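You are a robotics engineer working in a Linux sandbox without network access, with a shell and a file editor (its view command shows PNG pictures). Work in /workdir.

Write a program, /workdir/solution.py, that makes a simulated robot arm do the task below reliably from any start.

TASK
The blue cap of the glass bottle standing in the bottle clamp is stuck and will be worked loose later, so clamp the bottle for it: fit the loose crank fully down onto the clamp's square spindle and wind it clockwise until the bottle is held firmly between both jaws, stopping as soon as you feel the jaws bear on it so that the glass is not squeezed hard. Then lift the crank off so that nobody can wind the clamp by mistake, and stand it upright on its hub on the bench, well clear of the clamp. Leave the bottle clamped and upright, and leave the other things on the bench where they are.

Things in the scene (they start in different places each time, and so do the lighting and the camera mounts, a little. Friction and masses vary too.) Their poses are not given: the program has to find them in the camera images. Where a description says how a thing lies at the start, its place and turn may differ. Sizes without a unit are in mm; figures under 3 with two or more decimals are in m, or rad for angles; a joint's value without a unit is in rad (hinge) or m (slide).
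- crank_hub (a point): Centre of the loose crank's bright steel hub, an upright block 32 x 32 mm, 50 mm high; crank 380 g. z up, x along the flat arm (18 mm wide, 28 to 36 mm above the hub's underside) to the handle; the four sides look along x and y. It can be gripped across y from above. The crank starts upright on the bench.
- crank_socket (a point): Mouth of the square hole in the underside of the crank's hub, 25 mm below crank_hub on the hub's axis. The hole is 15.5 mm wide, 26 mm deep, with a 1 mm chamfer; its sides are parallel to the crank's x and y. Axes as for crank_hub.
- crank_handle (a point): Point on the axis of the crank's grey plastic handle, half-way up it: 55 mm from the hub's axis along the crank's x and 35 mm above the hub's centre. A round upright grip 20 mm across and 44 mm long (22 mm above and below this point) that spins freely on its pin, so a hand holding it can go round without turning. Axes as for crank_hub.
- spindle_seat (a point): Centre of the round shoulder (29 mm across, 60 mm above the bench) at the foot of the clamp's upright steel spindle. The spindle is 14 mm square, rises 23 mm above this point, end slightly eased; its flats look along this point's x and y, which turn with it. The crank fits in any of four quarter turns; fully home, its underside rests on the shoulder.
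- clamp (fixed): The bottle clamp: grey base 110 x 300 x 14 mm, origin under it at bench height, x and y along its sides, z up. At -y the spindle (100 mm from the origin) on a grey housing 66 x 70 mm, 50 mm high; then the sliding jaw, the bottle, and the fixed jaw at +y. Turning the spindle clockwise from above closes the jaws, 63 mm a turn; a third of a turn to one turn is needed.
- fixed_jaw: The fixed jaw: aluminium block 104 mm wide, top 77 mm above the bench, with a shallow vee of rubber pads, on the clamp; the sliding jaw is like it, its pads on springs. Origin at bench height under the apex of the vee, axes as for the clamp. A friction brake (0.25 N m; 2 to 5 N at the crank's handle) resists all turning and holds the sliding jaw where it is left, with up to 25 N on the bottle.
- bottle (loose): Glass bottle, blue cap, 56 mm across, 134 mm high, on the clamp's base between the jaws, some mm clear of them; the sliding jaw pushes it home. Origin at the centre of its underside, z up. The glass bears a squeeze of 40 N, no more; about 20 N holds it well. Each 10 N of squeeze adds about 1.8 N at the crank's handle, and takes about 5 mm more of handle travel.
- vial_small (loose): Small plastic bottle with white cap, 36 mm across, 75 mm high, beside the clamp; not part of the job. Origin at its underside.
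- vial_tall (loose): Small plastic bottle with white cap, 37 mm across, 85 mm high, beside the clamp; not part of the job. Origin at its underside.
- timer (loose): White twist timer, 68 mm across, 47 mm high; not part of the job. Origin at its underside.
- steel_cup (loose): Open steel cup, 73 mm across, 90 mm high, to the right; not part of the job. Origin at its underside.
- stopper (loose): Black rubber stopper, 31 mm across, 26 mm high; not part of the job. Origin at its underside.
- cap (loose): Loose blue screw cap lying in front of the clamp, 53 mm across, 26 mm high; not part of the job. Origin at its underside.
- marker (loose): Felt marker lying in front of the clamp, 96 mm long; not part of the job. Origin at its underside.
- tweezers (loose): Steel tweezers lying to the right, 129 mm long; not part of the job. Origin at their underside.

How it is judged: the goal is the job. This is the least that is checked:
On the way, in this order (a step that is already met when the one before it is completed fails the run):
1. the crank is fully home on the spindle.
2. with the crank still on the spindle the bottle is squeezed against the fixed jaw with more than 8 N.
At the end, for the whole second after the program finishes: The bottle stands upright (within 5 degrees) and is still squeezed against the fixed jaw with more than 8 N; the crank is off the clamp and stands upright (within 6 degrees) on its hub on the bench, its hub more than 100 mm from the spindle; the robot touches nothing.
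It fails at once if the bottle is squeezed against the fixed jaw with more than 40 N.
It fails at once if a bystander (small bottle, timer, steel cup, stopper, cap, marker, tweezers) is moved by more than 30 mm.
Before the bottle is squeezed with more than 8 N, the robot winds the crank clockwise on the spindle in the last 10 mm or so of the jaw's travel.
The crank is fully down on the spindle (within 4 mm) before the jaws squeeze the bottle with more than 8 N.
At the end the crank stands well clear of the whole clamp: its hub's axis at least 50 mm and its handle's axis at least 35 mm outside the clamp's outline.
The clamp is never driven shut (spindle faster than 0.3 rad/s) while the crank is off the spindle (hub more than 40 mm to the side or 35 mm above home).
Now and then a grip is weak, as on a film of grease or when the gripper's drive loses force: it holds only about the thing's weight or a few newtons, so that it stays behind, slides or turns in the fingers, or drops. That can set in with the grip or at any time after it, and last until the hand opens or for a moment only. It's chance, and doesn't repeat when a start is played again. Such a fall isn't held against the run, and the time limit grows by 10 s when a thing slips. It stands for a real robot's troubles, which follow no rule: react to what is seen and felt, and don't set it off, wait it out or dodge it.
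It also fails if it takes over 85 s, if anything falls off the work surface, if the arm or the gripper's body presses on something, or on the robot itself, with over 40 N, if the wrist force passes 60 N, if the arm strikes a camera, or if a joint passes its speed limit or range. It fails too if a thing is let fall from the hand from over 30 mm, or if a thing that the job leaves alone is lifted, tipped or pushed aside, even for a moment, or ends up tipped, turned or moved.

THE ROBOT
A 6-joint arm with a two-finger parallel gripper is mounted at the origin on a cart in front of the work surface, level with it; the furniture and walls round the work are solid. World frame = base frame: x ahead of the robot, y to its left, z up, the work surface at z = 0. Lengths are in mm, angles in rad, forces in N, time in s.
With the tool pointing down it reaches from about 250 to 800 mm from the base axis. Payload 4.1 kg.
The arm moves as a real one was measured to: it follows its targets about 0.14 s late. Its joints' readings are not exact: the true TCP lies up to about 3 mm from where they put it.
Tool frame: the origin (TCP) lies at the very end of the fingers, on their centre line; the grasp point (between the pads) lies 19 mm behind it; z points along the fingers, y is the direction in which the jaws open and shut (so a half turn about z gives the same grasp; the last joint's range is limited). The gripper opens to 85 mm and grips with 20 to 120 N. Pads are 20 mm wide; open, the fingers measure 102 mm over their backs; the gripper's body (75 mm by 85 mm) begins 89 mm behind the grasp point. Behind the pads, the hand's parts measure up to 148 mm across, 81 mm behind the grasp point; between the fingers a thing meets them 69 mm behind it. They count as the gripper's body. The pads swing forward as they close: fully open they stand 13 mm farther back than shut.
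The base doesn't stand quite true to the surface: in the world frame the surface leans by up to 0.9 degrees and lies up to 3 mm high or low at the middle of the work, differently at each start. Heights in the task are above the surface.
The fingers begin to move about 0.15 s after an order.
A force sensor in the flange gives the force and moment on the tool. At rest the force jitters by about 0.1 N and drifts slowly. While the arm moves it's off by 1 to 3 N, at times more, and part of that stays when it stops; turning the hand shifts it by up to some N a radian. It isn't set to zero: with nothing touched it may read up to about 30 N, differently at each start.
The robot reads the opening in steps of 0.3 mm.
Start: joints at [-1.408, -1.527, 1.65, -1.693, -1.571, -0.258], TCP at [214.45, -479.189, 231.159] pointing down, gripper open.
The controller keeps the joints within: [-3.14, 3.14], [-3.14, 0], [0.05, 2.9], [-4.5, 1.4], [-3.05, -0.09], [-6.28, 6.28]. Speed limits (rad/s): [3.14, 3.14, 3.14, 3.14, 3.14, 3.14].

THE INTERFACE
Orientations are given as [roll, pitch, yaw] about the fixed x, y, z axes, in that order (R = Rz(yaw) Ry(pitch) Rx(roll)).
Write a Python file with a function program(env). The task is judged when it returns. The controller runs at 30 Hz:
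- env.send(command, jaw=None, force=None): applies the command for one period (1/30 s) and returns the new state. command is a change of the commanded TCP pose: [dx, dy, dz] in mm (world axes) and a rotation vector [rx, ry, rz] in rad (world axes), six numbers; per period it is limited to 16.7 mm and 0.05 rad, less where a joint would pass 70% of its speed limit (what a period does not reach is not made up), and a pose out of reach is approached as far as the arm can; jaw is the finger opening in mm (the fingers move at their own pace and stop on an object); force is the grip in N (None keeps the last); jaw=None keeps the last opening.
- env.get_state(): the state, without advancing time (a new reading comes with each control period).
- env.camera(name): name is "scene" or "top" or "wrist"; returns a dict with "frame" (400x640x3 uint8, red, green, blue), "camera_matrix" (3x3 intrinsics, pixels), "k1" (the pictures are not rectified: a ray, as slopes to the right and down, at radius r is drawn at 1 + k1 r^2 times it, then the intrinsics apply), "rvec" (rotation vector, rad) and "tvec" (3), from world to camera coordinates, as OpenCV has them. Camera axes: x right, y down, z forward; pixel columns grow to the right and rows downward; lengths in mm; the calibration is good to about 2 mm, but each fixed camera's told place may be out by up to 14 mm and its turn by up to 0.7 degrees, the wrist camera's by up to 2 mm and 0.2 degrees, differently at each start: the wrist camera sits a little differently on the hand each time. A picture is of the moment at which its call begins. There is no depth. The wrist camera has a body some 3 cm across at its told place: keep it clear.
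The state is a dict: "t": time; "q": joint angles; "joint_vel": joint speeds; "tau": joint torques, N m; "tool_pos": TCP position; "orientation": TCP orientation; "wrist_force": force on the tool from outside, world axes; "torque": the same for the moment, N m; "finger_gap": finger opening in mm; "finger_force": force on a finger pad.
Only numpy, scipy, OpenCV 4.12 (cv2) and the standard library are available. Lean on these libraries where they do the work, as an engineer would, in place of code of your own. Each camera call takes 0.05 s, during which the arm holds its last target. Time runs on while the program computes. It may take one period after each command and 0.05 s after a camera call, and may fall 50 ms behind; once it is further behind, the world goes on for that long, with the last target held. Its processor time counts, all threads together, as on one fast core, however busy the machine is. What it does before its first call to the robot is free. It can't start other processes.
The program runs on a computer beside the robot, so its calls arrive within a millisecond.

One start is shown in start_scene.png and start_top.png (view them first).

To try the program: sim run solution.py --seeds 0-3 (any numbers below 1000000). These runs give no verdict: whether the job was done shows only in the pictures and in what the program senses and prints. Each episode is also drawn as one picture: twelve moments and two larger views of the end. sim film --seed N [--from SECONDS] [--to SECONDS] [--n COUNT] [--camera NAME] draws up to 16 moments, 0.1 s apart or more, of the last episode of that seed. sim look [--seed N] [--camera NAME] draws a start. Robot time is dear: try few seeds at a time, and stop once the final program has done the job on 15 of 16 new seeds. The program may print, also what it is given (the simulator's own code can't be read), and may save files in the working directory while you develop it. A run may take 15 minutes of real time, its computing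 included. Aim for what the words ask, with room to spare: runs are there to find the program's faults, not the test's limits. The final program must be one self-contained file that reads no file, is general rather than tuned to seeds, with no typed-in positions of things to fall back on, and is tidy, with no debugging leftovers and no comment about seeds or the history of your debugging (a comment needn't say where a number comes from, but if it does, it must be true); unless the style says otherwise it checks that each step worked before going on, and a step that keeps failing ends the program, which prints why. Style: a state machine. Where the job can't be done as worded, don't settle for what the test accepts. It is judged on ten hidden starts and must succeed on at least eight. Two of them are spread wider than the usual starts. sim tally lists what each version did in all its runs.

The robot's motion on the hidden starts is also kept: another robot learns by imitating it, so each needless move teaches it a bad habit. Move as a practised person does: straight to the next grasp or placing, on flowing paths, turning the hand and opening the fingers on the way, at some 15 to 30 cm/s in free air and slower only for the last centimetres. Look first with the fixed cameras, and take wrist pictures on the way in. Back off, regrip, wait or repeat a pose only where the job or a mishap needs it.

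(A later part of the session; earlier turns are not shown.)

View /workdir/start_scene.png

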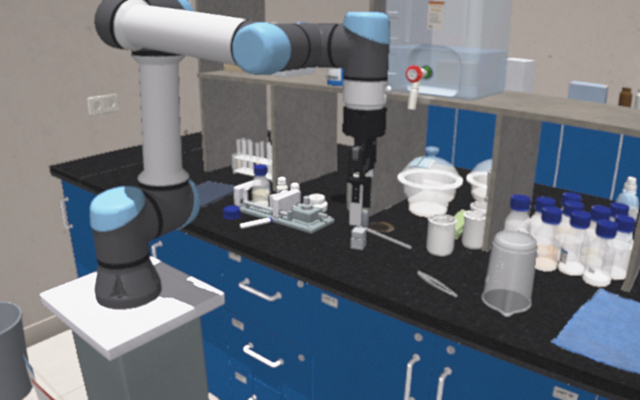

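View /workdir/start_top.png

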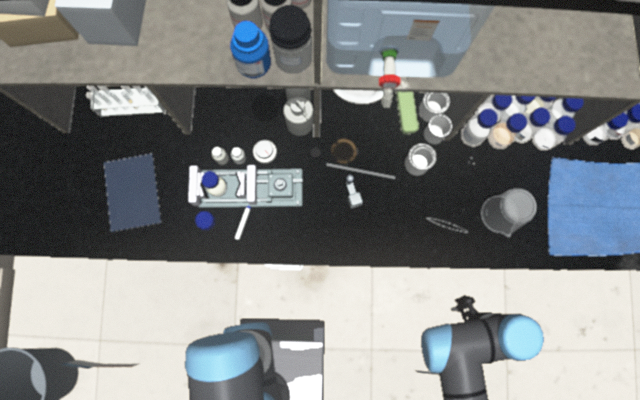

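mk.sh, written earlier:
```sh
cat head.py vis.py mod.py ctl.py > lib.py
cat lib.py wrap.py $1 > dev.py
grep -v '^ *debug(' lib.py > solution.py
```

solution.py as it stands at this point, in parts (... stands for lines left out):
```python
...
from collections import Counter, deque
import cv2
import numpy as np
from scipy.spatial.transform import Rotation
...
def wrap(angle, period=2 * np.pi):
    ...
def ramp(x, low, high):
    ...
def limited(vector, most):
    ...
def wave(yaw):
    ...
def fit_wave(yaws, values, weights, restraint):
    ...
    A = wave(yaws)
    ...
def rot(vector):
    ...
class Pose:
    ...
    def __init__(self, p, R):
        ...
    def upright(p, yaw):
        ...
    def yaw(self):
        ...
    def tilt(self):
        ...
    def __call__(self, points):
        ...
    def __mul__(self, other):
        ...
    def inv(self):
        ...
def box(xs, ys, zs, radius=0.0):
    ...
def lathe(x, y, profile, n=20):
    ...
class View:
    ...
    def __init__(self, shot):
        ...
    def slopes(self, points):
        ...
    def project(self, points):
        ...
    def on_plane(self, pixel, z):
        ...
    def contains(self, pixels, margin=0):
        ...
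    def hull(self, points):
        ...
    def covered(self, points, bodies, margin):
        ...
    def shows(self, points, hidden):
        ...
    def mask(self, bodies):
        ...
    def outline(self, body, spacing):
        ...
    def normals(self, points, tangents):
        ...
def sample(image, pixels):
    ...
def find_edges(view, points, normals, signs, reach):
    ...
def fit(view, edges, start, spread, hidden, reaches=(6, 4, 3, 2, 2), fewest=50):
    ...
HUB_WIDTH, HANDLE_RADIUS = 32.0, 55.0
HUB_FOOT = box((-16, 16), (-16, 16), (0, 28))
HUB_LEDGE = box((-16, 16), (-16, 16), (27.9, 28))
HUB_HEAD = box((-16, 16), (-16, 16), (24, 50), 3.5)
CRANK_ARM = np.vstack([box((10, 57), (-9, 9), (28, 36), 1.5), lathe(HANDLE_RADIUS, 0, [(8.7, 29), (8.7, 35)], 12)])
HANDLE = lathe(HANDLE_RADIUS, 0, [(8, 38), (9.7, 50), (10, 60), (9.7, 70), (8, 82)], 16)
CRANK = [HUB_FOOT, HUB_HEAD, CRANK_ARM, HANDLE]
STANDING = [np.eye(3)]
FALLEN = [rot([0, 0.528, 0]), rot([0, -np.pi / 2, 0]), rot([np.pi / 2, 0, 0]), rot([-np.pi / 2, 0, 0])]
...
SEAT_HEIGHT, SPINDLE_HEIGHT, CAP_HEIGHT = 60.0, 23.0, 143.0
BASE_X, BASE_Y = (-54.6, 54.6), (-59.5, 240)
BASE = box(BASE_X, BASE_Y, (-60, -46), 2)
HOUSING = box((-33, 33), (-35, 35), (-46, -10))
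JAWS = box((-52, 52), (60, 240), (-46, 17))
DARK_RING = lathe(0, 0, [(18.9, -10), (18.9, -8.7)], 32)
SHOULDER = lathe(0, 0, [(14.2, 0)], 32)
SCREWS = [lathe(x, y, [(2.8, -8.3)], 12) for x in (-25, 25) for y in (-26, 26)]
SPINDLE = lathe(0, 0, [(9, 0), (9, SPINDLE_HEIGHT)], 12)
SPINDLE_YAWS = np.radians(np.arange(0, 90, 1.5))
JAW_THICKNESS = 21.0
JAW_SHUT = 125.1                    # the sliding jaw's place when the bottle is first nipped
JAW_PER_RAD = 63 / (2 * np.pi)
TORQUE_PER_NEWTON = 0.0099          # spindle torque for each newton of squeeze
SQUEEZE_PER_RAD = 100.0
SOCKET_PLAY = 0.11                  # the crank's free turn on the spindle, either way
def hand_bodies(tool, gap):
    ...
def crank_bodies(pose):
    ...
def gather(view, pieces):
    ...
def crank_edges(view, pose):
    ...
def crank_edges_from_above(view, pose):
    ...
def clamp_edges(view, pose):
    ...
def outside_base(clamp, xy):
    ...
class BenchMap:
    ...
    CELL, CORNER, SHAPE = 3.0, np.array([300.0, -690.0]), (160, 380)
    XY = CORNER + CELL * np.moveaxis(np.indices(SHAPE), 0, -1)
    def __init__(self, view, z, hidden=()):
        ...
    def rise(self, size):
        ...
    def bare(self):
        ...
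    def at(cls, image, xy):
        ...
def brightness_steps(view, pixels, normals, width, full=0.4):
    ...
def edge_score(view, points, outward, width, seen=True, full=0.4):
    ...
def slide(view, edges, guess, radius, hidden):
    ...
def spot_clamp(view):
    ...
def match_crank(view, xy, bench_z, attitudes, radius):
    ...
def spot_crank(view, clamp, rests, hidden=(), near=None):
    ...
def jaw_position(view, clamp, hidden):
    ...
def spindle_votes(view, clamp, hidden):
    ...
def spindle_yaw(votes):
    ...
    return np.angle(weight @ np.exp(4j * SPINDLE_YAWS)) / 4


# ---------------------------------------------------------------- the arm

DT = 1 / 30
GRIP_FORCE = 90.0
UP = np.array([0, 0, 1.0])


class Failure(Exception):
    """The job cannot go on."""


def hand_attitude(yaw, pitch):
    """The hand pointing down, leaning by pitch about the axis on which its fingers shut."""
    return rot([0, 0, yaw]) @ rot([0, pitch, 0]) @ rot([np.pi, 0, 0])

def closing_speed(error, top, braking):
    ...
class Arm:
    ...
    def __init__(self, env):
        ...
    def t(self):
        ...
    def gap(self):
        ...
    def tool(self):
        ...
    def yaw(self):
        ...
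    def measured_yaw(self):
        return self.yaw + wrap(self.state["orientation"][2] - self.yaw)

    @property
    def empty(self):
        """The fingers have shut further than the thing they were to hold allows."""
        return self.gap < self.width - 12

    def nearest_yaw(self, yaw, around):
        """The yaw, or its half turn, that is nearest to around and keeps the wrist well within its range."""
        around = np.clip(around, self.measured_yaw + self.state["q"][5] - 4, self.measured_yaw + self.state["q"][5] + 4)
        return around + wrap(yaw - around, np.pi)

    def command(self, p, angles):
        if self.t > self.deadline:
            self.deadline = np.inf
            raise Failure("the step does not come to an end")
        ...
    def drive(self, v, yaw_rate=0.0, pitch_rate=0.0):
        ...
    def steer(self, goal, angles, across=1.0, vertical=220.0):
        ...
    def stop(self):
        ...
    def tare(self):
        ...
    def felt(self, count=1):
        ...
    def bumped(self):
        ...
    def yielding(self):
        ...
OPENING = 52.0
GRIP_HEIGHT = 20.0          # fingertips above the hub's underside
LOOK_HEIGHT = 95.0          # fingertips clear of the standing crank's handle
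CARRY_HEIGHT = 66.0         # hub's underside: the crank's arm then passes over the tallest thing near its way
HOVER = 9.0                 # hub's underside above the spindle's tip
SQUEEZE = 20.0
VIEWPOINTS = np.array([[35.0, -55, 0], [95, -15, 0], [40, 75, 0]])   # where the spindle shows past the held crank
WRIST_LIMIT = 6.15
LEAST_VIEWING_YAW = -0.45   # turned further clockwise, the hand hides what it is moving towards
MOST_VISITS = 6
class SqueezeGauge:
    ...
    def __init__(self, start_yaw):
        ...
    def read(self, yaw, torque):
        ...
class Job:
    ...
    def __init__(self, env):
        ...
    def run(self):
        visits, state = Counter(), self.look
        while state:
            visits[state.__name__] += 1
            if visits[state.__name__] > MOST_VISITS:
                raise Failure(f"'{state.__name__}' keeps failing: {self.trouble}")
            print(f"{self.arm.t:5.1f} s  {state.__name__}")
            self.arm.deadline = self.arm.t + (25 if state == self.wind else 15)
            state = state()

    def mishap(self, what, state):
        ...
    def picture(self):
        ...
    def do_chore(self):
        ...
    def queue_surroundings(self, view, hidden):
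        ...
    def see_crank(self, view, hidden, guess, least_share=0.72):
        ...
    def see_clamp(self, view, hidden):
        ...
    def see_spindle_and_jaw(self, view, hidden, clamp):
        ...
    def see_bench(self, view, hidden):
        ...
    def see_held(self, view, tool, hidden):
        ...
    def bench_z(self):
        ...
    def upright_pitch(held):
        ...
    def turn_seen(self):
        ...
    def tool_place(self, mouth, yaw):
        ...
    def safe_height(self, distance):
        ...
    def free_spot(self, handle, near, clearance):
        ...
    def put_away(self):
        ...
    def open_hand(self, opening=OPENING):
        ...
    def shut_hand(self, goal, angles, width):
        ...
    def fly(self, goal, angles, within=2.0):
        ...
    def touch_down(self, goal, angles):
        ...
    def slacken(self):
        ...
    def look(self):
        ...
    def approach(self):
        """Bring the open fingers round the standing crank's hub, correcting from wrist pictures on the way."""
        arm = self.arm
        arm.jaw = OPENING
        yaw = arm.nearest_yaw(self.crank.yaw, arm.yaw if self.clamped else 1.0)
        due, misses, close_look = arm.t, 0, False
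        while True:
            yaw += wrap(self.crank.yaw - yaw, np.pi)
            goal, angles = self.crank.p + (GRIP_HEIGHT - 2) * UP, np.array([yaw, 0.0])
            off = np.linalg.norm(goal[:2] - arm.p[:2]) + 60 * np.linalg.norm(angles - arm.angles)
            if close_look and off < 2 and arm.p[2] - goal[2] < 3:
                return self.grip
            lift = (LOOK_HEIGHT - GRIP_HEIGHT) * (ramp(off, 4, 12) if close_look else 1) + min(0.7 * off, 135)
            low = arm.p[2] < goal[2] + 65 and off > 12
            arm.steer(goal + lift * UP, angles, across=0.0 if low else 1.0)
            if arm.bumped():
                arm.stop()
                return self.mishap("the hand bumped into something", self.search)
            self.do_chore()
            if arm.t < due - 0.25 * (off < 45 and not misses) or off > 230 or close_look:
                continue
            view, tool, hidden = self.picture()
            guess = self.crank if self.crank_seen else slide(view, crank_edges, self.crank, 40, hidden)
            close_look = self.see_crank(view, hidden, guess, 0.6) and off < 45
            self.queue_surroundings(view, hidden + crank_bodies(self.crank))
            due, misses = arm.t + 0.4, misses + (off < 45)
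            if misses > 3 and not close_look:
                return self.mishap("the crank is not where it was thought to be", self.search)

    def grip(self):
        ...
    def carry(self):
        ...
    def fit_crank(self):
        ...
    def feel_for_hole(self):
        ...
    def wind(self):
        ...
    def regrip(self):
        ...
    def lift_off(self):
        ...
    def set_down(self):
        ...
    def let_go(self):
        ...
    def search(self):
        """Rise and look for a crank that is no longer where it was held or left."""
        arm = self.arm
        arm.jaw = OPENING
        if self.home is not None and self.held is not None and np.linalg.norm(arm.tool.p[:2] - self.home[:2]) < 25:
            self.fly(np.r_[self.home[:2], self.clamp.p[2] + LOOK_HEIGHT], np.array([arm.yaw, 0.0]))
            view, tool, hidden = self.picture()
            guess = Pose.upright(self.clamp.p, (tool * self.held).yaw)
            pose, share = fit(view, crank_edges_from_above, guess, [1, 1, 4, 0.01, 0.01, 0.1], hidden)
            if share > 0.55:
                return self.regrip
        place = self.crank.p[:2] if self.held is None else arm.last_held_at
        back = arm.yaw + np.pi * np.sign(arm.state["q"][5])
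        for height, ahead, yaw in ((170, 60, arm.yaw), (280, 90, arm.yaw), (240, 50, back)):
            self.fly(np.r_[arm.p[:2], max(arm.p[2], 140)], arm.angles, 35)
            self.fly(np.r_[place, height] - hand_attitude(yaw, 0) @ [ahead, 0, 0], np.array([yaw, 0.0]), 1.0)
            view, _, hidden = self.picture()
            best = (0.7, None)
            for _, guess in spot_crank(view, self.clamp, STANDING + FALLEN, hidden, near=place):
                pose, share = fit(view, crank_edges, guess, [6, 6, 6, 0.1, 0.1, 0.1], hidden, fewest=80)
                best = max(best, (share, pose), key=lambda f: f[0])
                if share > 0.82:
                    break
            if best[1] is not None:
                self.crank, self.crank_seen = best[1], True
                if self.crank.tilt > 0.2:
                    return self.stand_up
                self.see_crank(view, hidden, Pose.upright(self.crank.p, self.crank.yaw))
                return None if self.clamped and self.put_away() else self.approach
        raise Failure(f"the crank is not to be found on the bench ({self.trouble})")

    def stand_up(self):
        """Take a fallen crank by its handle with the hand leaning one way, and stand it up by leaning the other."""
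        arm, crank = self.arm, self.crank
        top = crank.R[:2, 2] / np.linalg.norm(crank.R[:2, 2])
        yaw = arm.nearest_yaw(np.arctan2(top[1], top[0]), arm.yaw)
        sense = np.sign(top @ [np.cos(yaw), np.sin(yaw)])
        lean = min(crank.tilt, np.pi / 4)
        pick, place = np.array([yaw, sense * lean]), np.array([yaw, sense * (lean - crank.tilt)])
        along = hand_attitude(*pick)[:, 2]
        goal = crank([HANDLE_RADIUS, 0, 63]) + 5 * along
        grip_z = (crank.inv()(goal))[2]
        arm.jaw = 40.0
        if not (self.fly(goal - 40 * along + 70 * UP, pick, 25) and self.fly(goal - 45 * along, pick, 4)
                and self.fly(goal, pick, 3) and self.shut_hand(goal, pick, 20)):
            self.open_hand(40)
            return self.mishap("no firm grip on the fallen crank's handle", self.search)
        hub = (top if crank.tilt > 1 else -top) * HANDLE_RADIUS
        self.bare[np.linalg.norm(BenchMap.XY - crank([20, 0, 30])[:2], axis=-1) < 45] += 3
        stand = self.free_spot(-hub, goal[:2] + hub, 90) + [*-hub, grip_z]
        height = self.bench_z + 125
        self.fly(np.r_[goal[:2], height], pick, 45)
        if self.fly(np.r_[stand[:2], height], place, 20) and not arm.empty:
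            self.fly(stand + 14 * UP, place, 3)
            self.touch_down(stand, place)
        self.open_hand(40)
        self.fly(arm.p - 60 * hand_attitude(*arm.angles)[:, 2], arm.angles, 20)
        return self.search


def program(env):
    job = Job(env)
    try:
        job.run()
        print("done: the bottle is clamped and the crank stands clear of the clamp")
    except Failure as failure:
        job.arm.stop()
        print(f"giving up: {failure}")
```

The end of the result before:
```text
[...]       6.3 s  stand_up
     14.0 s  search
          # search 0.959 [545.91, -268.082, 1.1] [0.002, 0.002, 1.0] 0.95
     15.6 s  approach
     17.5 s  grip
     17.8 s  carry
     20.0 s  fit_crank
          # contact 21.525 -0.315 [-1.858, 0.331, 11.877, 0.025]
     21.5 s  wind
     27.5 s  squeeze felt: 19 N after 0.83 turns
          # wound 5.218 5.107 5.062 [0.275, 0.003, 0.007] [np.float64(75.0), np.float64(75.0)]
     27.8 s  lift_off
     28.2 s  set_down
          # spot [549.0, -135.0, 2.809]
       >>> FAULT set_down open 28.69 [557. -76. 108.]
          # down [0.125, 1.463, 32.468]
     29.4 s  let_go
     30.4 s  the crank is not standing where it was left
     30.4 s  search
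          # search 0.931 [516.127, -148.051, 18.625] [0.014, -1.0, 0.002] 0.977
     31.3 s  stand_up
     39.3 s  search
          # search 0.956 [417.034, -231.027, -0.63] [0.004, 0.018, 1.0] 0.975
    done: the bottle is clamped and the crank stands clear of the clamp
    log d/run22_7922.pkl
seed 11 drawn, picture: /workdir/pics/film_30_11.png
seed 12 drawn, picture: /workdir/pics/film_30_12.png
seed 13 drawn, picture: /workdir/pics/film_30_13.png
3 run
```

```bash
cd /workdir; python3 - <<'E'
s=open('ctl.py').read()
a=s.index('    def stand_up'); b=s.index('def program')
s=s[:a]+'''    def hand_has_room(self, tip, angles):
        """The leaning hand and wrist stay clear of the clamp and its neighbours, of the shelf and of the base."""
        points = Pose(tip, hand_attitude(*angles))(HAND_OUTLINE)
        by_bottle = (points - self.clamp.p) @ self.clamp.R[:, 1] > 100
        floor = self.bench_z + np.where(outside_base(self.clamp, points[:, :2]) < 60, 95 + 65 * by_bottle, 40)
        reach = np.linalg.norm(points[:, :2], axis=1)
        return (points[:, 2] > floor).all() and points[:, 0].max() < FURTHEST_X and reach.min() > 230

    def stand_up(self):
        """Take a fallen crank by its handle with the hand leaning one way, and stand it up by leaning the other.

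        Where there is no room to lean far enough it is left nearly upright, and drops onto its hub when let go.
        """
        arm, crank = self.arm, self.crank
        tip = crank([HANDLE_RADIUS, 0, 62])
        yaw = arm.nearest_yaw(np.arctan2(-crank.R[1, 2], -crank.R[0, 2]), arm.yaw, 2 * np.pi)
        leans = np.linspace(min(crank.tilt, np.pi / 4), 0, 6)
        lean = next((a for a in leans if self.hand_has_room(tip, [yaw, -a])), 0.0)
        pick = np.array([yaw, -lean])
        along = hand_attitude(*pick)[:, 2]
        tip = tip + 5 * along
        arm.jaw = 40.0
        if not (self.fly(np.r_[tip[:2], self.bench_z + 130], np.array([yaw, 0.0]), 40)
                and self.fly(tip - 60 * along, pick, 4) and self.fly(tip, pick, 3) and self.shut_hand(tip, pick, 20)):
            self.open_hand(40)
            return self.mishap("no firm grip on the fallen crank's handle", self.search)
        counter_lean = min(crank.tilt - lean, 0.9)
        tilt_left = crank.tilt - lean - counter_lean
        if counter_lean > 0.1:
            yaw = arm.nearest_yaw(self.clamp.yaw - np.pi / 2, yaw, 2 * np.pi)
        place = np.array([yaw, counter_lean])
        # A crank that lay flat hangs from its free-spinning handle, and so comes up with its hub on the far side.
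        handle = HANDLE_RADIUS * np.array([np.cos(yaw), np.sin(yaw)]) * (1 if crank.tilt > 1 else -1)
        self.bare[np.linalg.norm(BenchMap.XY - crank([20, 0, 30])[:2], axis=-1) < 45] += 3
        tip_height = crank.inv()(tip)[2] * np.cos(tilt_left) + (HANDLE_RADIUS + HUB_WIDTH / 2) * np.sin(tilt_left)
        stand = self.free_spot(handle, tip[:2] - handle, 90) + [*handle, tip_height]
        height = self.bench_z + 135
        if (self.fly(np.r_[tip[:2], height], np.array([pick[0], 0.0]), 25)
                and self.fly(np.r_[stand[:2], height], np.array([yaw, 0.0]), 25)
                and self.fly(np.r_[stand[:2], height - 15], place, 15) and not arm.empty):
            self.fly(stand + 14 * UP, place, 3)
            self.touch_down(stand, place)
        self.open_hand(40)
        self.fly(arm.p - 60 * hand_attitude(*arm.angles)[:, 2], arm.angles, 20)
        return self.search


'''+s[b:]
s=s.replace('''    def nearest_yaw(self, yaw, around):
        """The yaw, or its half turn, that is nearest to around and keeps the wrist well within its range."""
        around = np.clip(around, self.measured_yaw + self.state["q"][5] - 4, self.measured_yaw + self.state["q"][5] + 4)
        return around + wrap(yaw - around, np.pi)''','''    def nearest_yaw(self, yaw, around, period):
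        """The yaw, give or take whole periods, that is nearest to around and keeps the wrist well within its range."""
        middle, span = self.measured_yaw + self.state["q"][5], 5.4 - period / 2
        around = np.clip(around, middle - span, middle + span)
        return around + wrap(yaw - around, period)''').replace("arm.yaw if self.clamped else 1.0)","arm.yaw if self.clamped else 1.0, np.pi)")
s=s.replace('''UP = np.array([0, 0, 1.0])
''','''UP = np.array([0, 0, 1.0])
HAND_OUTLINE = np.vstack([box((-20, 20), (-74, 74), (-110, -95)), box((-40, 40), (-43, 43), (-200, -108)),
                          box((50, 80), (-37, -6), (-205, -174)), box((-55, 55), (-55, 55), (-400, -230))])
FURTHEST_X = 720.0          # the hand is kept short of the shelf at the back of the bench
''')
s=s.replace('''        arm.jaw = OPENING
        yaw = arm.nearest_yaw(self.crank''','''        arm.jaw, self.held = OPENING, None
        yaw = arm.nearest_yaw(self.crank''')
s=s.replace('''        debug('down', arm.p - goal)
''','''        debug('down', arm.p - goal)
        if arm.empty:
            return self.mishap("the crank slipped out of the fingers", self.search)
''')
s=s.replace("(25 if state == self.wind else 15)","20")
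s=s.replace('''        place = self.crank.p[:2] if self.held is None else arm.last_held_at
''','''        place = self.crank.p[:2] if self.held is None else arm.last_held_at
        self.held = None
''').replace('''        self.fly(arm.p - 60 * hand_attitude(*arm.angles)[:, 2], arm.angles, 20)
''','''        self.crank = Pose.upright(np.r_[arm.p[:2] - handle, self.bench_z], yaw)
        self.fly(arm.p - 60 * hand_attitude(*arm.angles)[:, 2], arm.angles, 20)
''')
open('ctl.py','w').write(s)
E
sh mk.sh fa.py; sim run dev.py --seeds 12 | grep -v '# *\(crank\|clamp\|held\|spindle\)'; sim run dev.py --seeds 15 | grep -v '# *\(crank\|clamp\|held\|spindle\)'
cat fault.py > fb.py; cat >> fb.py <<'E'
_PLAN=[('fit_crank',lambda t,j:t>0.75,'open',0.3),('wind',lambda t,j:t>1.2,'weak',3),('wind',lambda t,j:j.gauge.nipped_at is not None,'open',0.3),('lift_off',lambda t,j:t>0.12,'open',3)]
E
sh mk.sh fb.py; sim run dev.py --seeds 16 | grep -v '# *\(crank\|clamp\|held\|spindle\)'
cat fault.py > fc.py; cat >> fc.py <<'E'
JAW_SHUT+=15
_fit=Job.fit_crank
@functools.wraps(_fit)
def _f(self):
    g=self.arm.p+[1.8,-1.6,0]; self.fly(g,self.arm.angles+[.09,0],.2); return _fit(self)
Job.fit_crank=_f
_PLAN=[('lift_off',lambda t,j:t>0.3,'open',0.5)]
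E
sh mk.sh fc.py; sim run dev.py --seeds 17 | grep -v '# *\(crank\|clamp\|held\|spindle\)'
```

```text
seed 12: ran (53.83 s, 1.92 s of it while the program computed)
  peaks (forces smoothed over 0.04 s; joint_speed as a share of its limit): {'wrist_N': 16.13, 'joint_speed': 0.58}
  printed:
      0.0 s  look
      0.0 s  approach
      2.8 s  grip
      3.1 s  carry
       >>> FAULT carry open 3.7 [ 557. -232.   89.]
      4.0 s  the grip is weak
      4.0 s  set_down
          # spot [510.0, -126.0, 0.939]
      4.4 s  the crank slipped out of the fingers
      4.4 s  search
          # search 0.958 [506.6, -161.762, 17.534] [0.013, 1.0, -0.004] 0.944
      5.7 s  stand_up
     13.1 s  search
          # search 0.978 [422.888, -139.308, 7.712] [-0.495, 0.002, 0.869] 0.953
     14.8 s  stand_up
     21.6 s  search
          # search 0.963 [430.725, -159.399, -0.347] [-0.031, 0.016, 0.999] 0.988
     22.3 s  approach
     27.9 s  grip
     28.3 s  carry
     28.6 s  the grip is weak
     28.6 s  set_down
          # spot [438.0, -141.0, 1.704]
     28.7 s  the crank slipped out of the fingers
     28.7 s  search
          # search 0.958 [432.31, -153.306, 0.516] [-0.031, 0.021, 0.999] 0.975
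     29.7 s  approach
     31.1 s  grip
     31.5 s  carry
     33.1 s  fit_crank
          # contact 34.783 -0.953 [-4.27, 1.102, 16.645, -0.027]
     34.8 s  wind
     36.1 s  the grip faltered while winding
     36.1 s  regrip
          # regrip [-0.303, 0.49, -0.234] 0.829
     36.8 s  wind
     37.7 s  squeeze felt: 22 N after 0.17 turns
          # wound 1.077 4.508 0.988 [0.042, 0.348, -0.213] [np.float64(81.0), np.float64(81.0), np.float64(81.0), np.float64(82.5)]
     38.0 s  lift_off
     38.4 s  set_down
          # spot [498.0, -123.0, 1.422]
       >>> FAULT set_down open 38.9 [505. -63. 106.]
          # down [0.145, 1.464, 32.539]
     39.6 s  the crank slipped out of the fingers
     39.6 s  search
          # search 0.91 [478.286, -146.94, 15.911] [0.006, -1.0, -0.02] 0.967
     40.6 s  stand_up
     50.2 s  search
          # search 0.682 [447.85, -211.616, 12.299] [-0.533, -0.026, 0.846] 0.198
          # search 0.662 [437.994, -218.368, 20.711] [0.999, -0.049, -0.006] 0.234
          # search 0.965 [477.821, -196.405, 1.377] [-0.015, 0.012, 1.0] 0.965
    done: the bottle is clamped and the crank stands clear of the clamp
    log d/run23_4043.pkl
seed 12 drawn, picture: /workdir/pics/film_31_12.png
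1 run
seed 15: ran (53.61 s, 5.97 s of it while the program computed)
  peaks (forces smoothed over 0.04 s; joint_speed as a share of its limit): {'wrist_N': 15.88, 'joint_speed': 0.58}
  printed:
      0.0 s  look
      0.0 s  approach
      2.5 s  grip
      2.8 s  carry
       >>> FAULT carry open 3.39 [ 515. -299.   93.]
      3.7 s  the grip is weak
      3.7 s  set_down
          # spot [492.0, -189.0, 2.308]
      4.1 s  the crank slipped out of the fingers
      4.1 s  search
          # search 0.758 [481.828, -154.41, 17.759] [1.0, -0.017, -0.001] 0.451
          # search 0.739 [488.551, -172.808, 2.479] [0.003, 0.011, 1.0] 0.345
          # search 0.734 [484.539, -164.887, 13.461] [-0.551, -0.025, 0.834] 0.431
          # search 0.687 [481.033, -153.265, 15.407] [-0.026, -0.999, -0.042] 0.364
          # search 0.683 [470.821, -156.812, 17.818] [-0.043, 0.999, -0.013] 0.173
          # search 0.781 [481.815, -153.548, 18.29] [1.0, 0.005, -0.016] 0.525
          # search 0.74 [484.908, -164.12, 10.401] [-0.559, 0.041, 0.828] 0.434
          # search 0.736 [485.97, -171.766, 1.995] [-0.0, 0.033, 0.999] 0.262
          # search 0.714 [480.924, -153.27, 18.143] [0.02, -0.999, -0.044] 0.354
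          # search 0.691 [474.117, -154.288, 17.4] [-0.033, 0.997, -0.066] 0.212
          # search 0.806 [485.307, -154.695, 16.861] [0.999, -0.048, -0.019] 0.562
          # search 0.8 [490.589, -180.999, 3.243] [0.131, 0.018, 0.991] 0.338
          # search 0.757 [497.538, -202.664, 18.178] [0.097, -0.995, 0.036] 0.824
     10.7 s  stand_up
     18.5 s  search
          # search 0.941 [574.466, -231.663, 4.361] [-0.522, -0.004, 0.853] 1.0
     20.3 s  stand_up
     27.7 s  search
          # search 0.927 [571.474, -228.521, 0.634] [-0.012, 0.011, 1.0] 0.925
     28.4 s  approach
     29.9 s  grip
     30.3 s  carry
     30.6 s  the grip is weak
     30.6 s  set_down
          # spot [555.0, -216.0, 2.308]
     30.7 s  the crank slipped out of the fingers
     30.7 s  search
          # search 0.936 [571.153, -221.242, -1.15] [-0.031, 0.013, 0.999] 0.938
     31.6 s  approach
     33.1 s  grip
     33.5 s  carry
     35.3 s  fit_crank
          # contact 35.725 23.14 [-1.099, 0.03, 10.622, -0.028]
          # contact 38.025 2.223 [-8.427, 0.671, 19.753, -0.056]
     38.0 s  wind
     42.6 s  squeeze felt: 18 N after 0.56 turns
          # wound 3.494 3.311 3.382 [0.248, 0.014, 0.015] [np.float64(93.0)]
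     42.9 s  lift_off
     43.3 s  set_down
          # spot [459.0, -237.0, -1.037]
       >>> FAULT set_down open 43.79 [ 479. -151.  105.]
          # down [0.521, 2.199, 34.46]
     44.6 s  the crank slipped out of the fingers
     44.6 s  search
          # search 0.724 [406.61, -255.8, 16.538] [1.0, -0.001, 0.013] 0.465
          # search 0.717 [429.376, -241.29, -0.605] [0.164, -0.014, 0.986] 0.419
          # search 0.688 [415.58, -255.857, 6.9] [-0.494, -0.035, 0.869] 0.202
          # search 0.665 [404.151, -255.218, 14.496] [-0.002, 1.0, 0.005] 0.301
          # search 0.794 [647.038, -50.066, 13.617] [1.0, -0.014, -0.016] 0.2
          # search 0.723 [592.789, -44.868, 15.043] [-0.018, 1.0, -0.003] 0.212
          # search 0.723 [611.256, -68.962, 8.509] [-0.447, 0.077, 0.891] 0.288
          # search 0.713 [623.207, -76.874, 15.729] [-0.005, -1.0, 0.011] 0.225
          # search 0.676 [621.237, -59.812, -0.861] [-0.086, 0.02, 0.996] 0.238
          # search 0.73 [405.238, -255.152, 13.95] [1.0, 0.019, 0.008] 0.6
          # search 0.709 [422.143, -243.219, -1.595] [0.013, -0.031, 0.999] 0.362
          # search 0.674 [413.511, -250.223, 7.202] [-0.572, -0.049, 0.819] 0.459
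          # search 0.659 [404.373, -255.265, 13.446] [-0.032, 0.999, -0.029] 0.44
          # search 0.706 [402.485, -258.869, 15.336] [0.998, 0.055, -0.009] 0.425
          # search 0.693 [432.799, -246.374, -0.282] [0.068, 0.146, 0.987] 0.475
          # search 0.669 [407.391, -216.702, 13.622] [0.082, -0.996, -0.028] 0.211
          # search 0.809 [352.845, -35.76, 7.744] [-0.502, 0.006, 0.865] 0.2
          # search 0.804 [347.779, -30.06, -1.079] [0.049, 0.021, 0.999] 0.338
          # search 0.72 [349.505, -65.0, 16.8] [0.09, 0.996, 0.028] 0.344
          # search 0.715 [363.843, -25.719, 16.05] [0.999, 0.033, -0.013] 0.3
    giving up: the crank is not to be found on the bench (the crank slipped out of the fingers)
    log d/run24_5338.pkl
seed 15 drawn, picture: /workdir/pics/film_32_15.png
1 run
seed 16: ran (21.09 s, 0.57 s of it while the program computed)
  peaks (forces smoothed over 0.04 s; joint_speed as a share of its limit): {'wrist_N': 22.69, 'joint_speed': 0.36}
  printed:
      0.0 s  look
      0.0 s  approach
      3.0 s  grip
      3.4 s  carry
      6.1 s  fit_crank
       >>> FAULT fit_crank open 6.85 [568. -46.  98.]
          # contact 7.383 3.713 [-3.367, 2.936, 25.555, 0.012]
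      7.4 s  the crank has slid in the fingers
      7.4 s  regrip
          # regrip [0.128, 0.06, 0.97] 0.589
      8.1 s  wind
       >>> FAULT wind weak 9.3 [567. -44.  85.]
       >>> FAULT wind open 12.87 [570. -43.  85.]
     13.4 s  the grip faltered while winding
     13.4 s  regrip
          # regrip [3.051, 1.843, 0.778] 0.713
     14.1 s  wind
     15.1 s  squeeze felt: 19 N after 0.71 turns
          # wound 4.49 4.309 4.39 [0.273, 0.011, -0.005] [np.float64(82.5), np.float64(83.5)]
     15.3 s  lift_off
       >>> FAULT lift_off open 15.48 [570. -43.  93.]
     15.7 s  the grip faltered on the spindle
     15.7 s  regrip
          # regrip [3.043, 1.724, 0.747] 0.694
     16.6 s  lift_off
     17.0 s  set_down
          # spot [573.0, -198.0, 3.74]
          # down [-0.25, 0.208, 2.864]
     18.7 s  let_go
    done: the bottle is clamped and the crank stands clear of the clamp
    log d/run25_7843.pkl
seed 16 drawn, picture: /workdir/pics/film_33_16.png
1 run
seed 17: ran (23.85 s, 2.1 s of it while the program computed)
  peaks (forces smoothed over 0.04 s; joint_speed as a share of its limit): {'wrist_N': 15.24, 'joint_speed': 0.59}
  printed:
      0.0 s  look
      0.0 s  approach
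      3.1 s  grip
      3.4 s  carry
      5.8 s  fit_crank
          # contact 6.825 22.295 [-3.21, 0.457, 11.48, -0.017]
          # contact 10.225 -0.279 [-1.742, 0.046, 11.628, -0.004]
     10.2 s  wind
     14.0 s  squeeze felt: 18 N after 0.51 turns
          # wound 3.232 4.608 3.191 [0.245, 0.001, 0.019] [np.float64(95.0)]
     14.4 s  lift_off
       >>> FAULT lift_off open 14.66 [555.  32. 101.]
     14.8 s  set_down
          # spot [510.0, -114.0, 4.846]
     15.8 s  the crank bumped into something
     15.8 s  set_down
          # spot [510.0, -114.0, 4.846]
     15.9 s  the crank slipped out of the fingers
     15.9 s  search
          # search 0.682 [685.485, 39.093, 21.976] [0.998, -0.063, -0.021] 0.262
          # search 0.659 [653.735, 76.838, 14.153] [-0.517, -0.096, 0.851] 0.218
          # search 0.68 [653.642, 42.548, 15.486] [-0.519, 0.118, 0.847] 0.267
          # search 0.668 [650.161, 33.654, 22.258] [0.985, -0.099, -0.141] 0.28
          # search 0.725 [663.01, 143.061, 4.937] [-0.007, 0.001, 1.0] 0.333
          # search 0.715 [645.567, 146.145, 19.998] [0.997, -0.025, 0.067] 0.198
          # search 0.68 [657.553, 140.995, 13.52] [-0.524, -0.03, 0.851] 0.237
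          # search 0.713 [683.407, 86.413, 20.272] [1.0, 0.004, -0.025] 0.305
          # search 0.694 [675.012, 77.463, 15.133] [-0.558, -0.086, 0.825] 0.31
          # search 0.657 [672.213, 68.758, 6.09] [0.001, 0.034, 0.999] 0.273
          # search 0.697 [689.814, 39.701, 21.253] [0.995, -0.044, -0.086] 0.27
          # search 0.695 [673.293, 77.055, 16.653] [-0.553, -0.086, 0.829] 0.325
          # search 0.659 [673.077, 70.237, 5.965] [-0.059, 0.029, 0.998] 0.316
    giving up: the crank is not to be found on the bench (the crank slipped out of the fingers)
    log d/run26_5560.pkl
seed 17 drawn, picture: /workdir/pics/film_34_17.png
1 run
```

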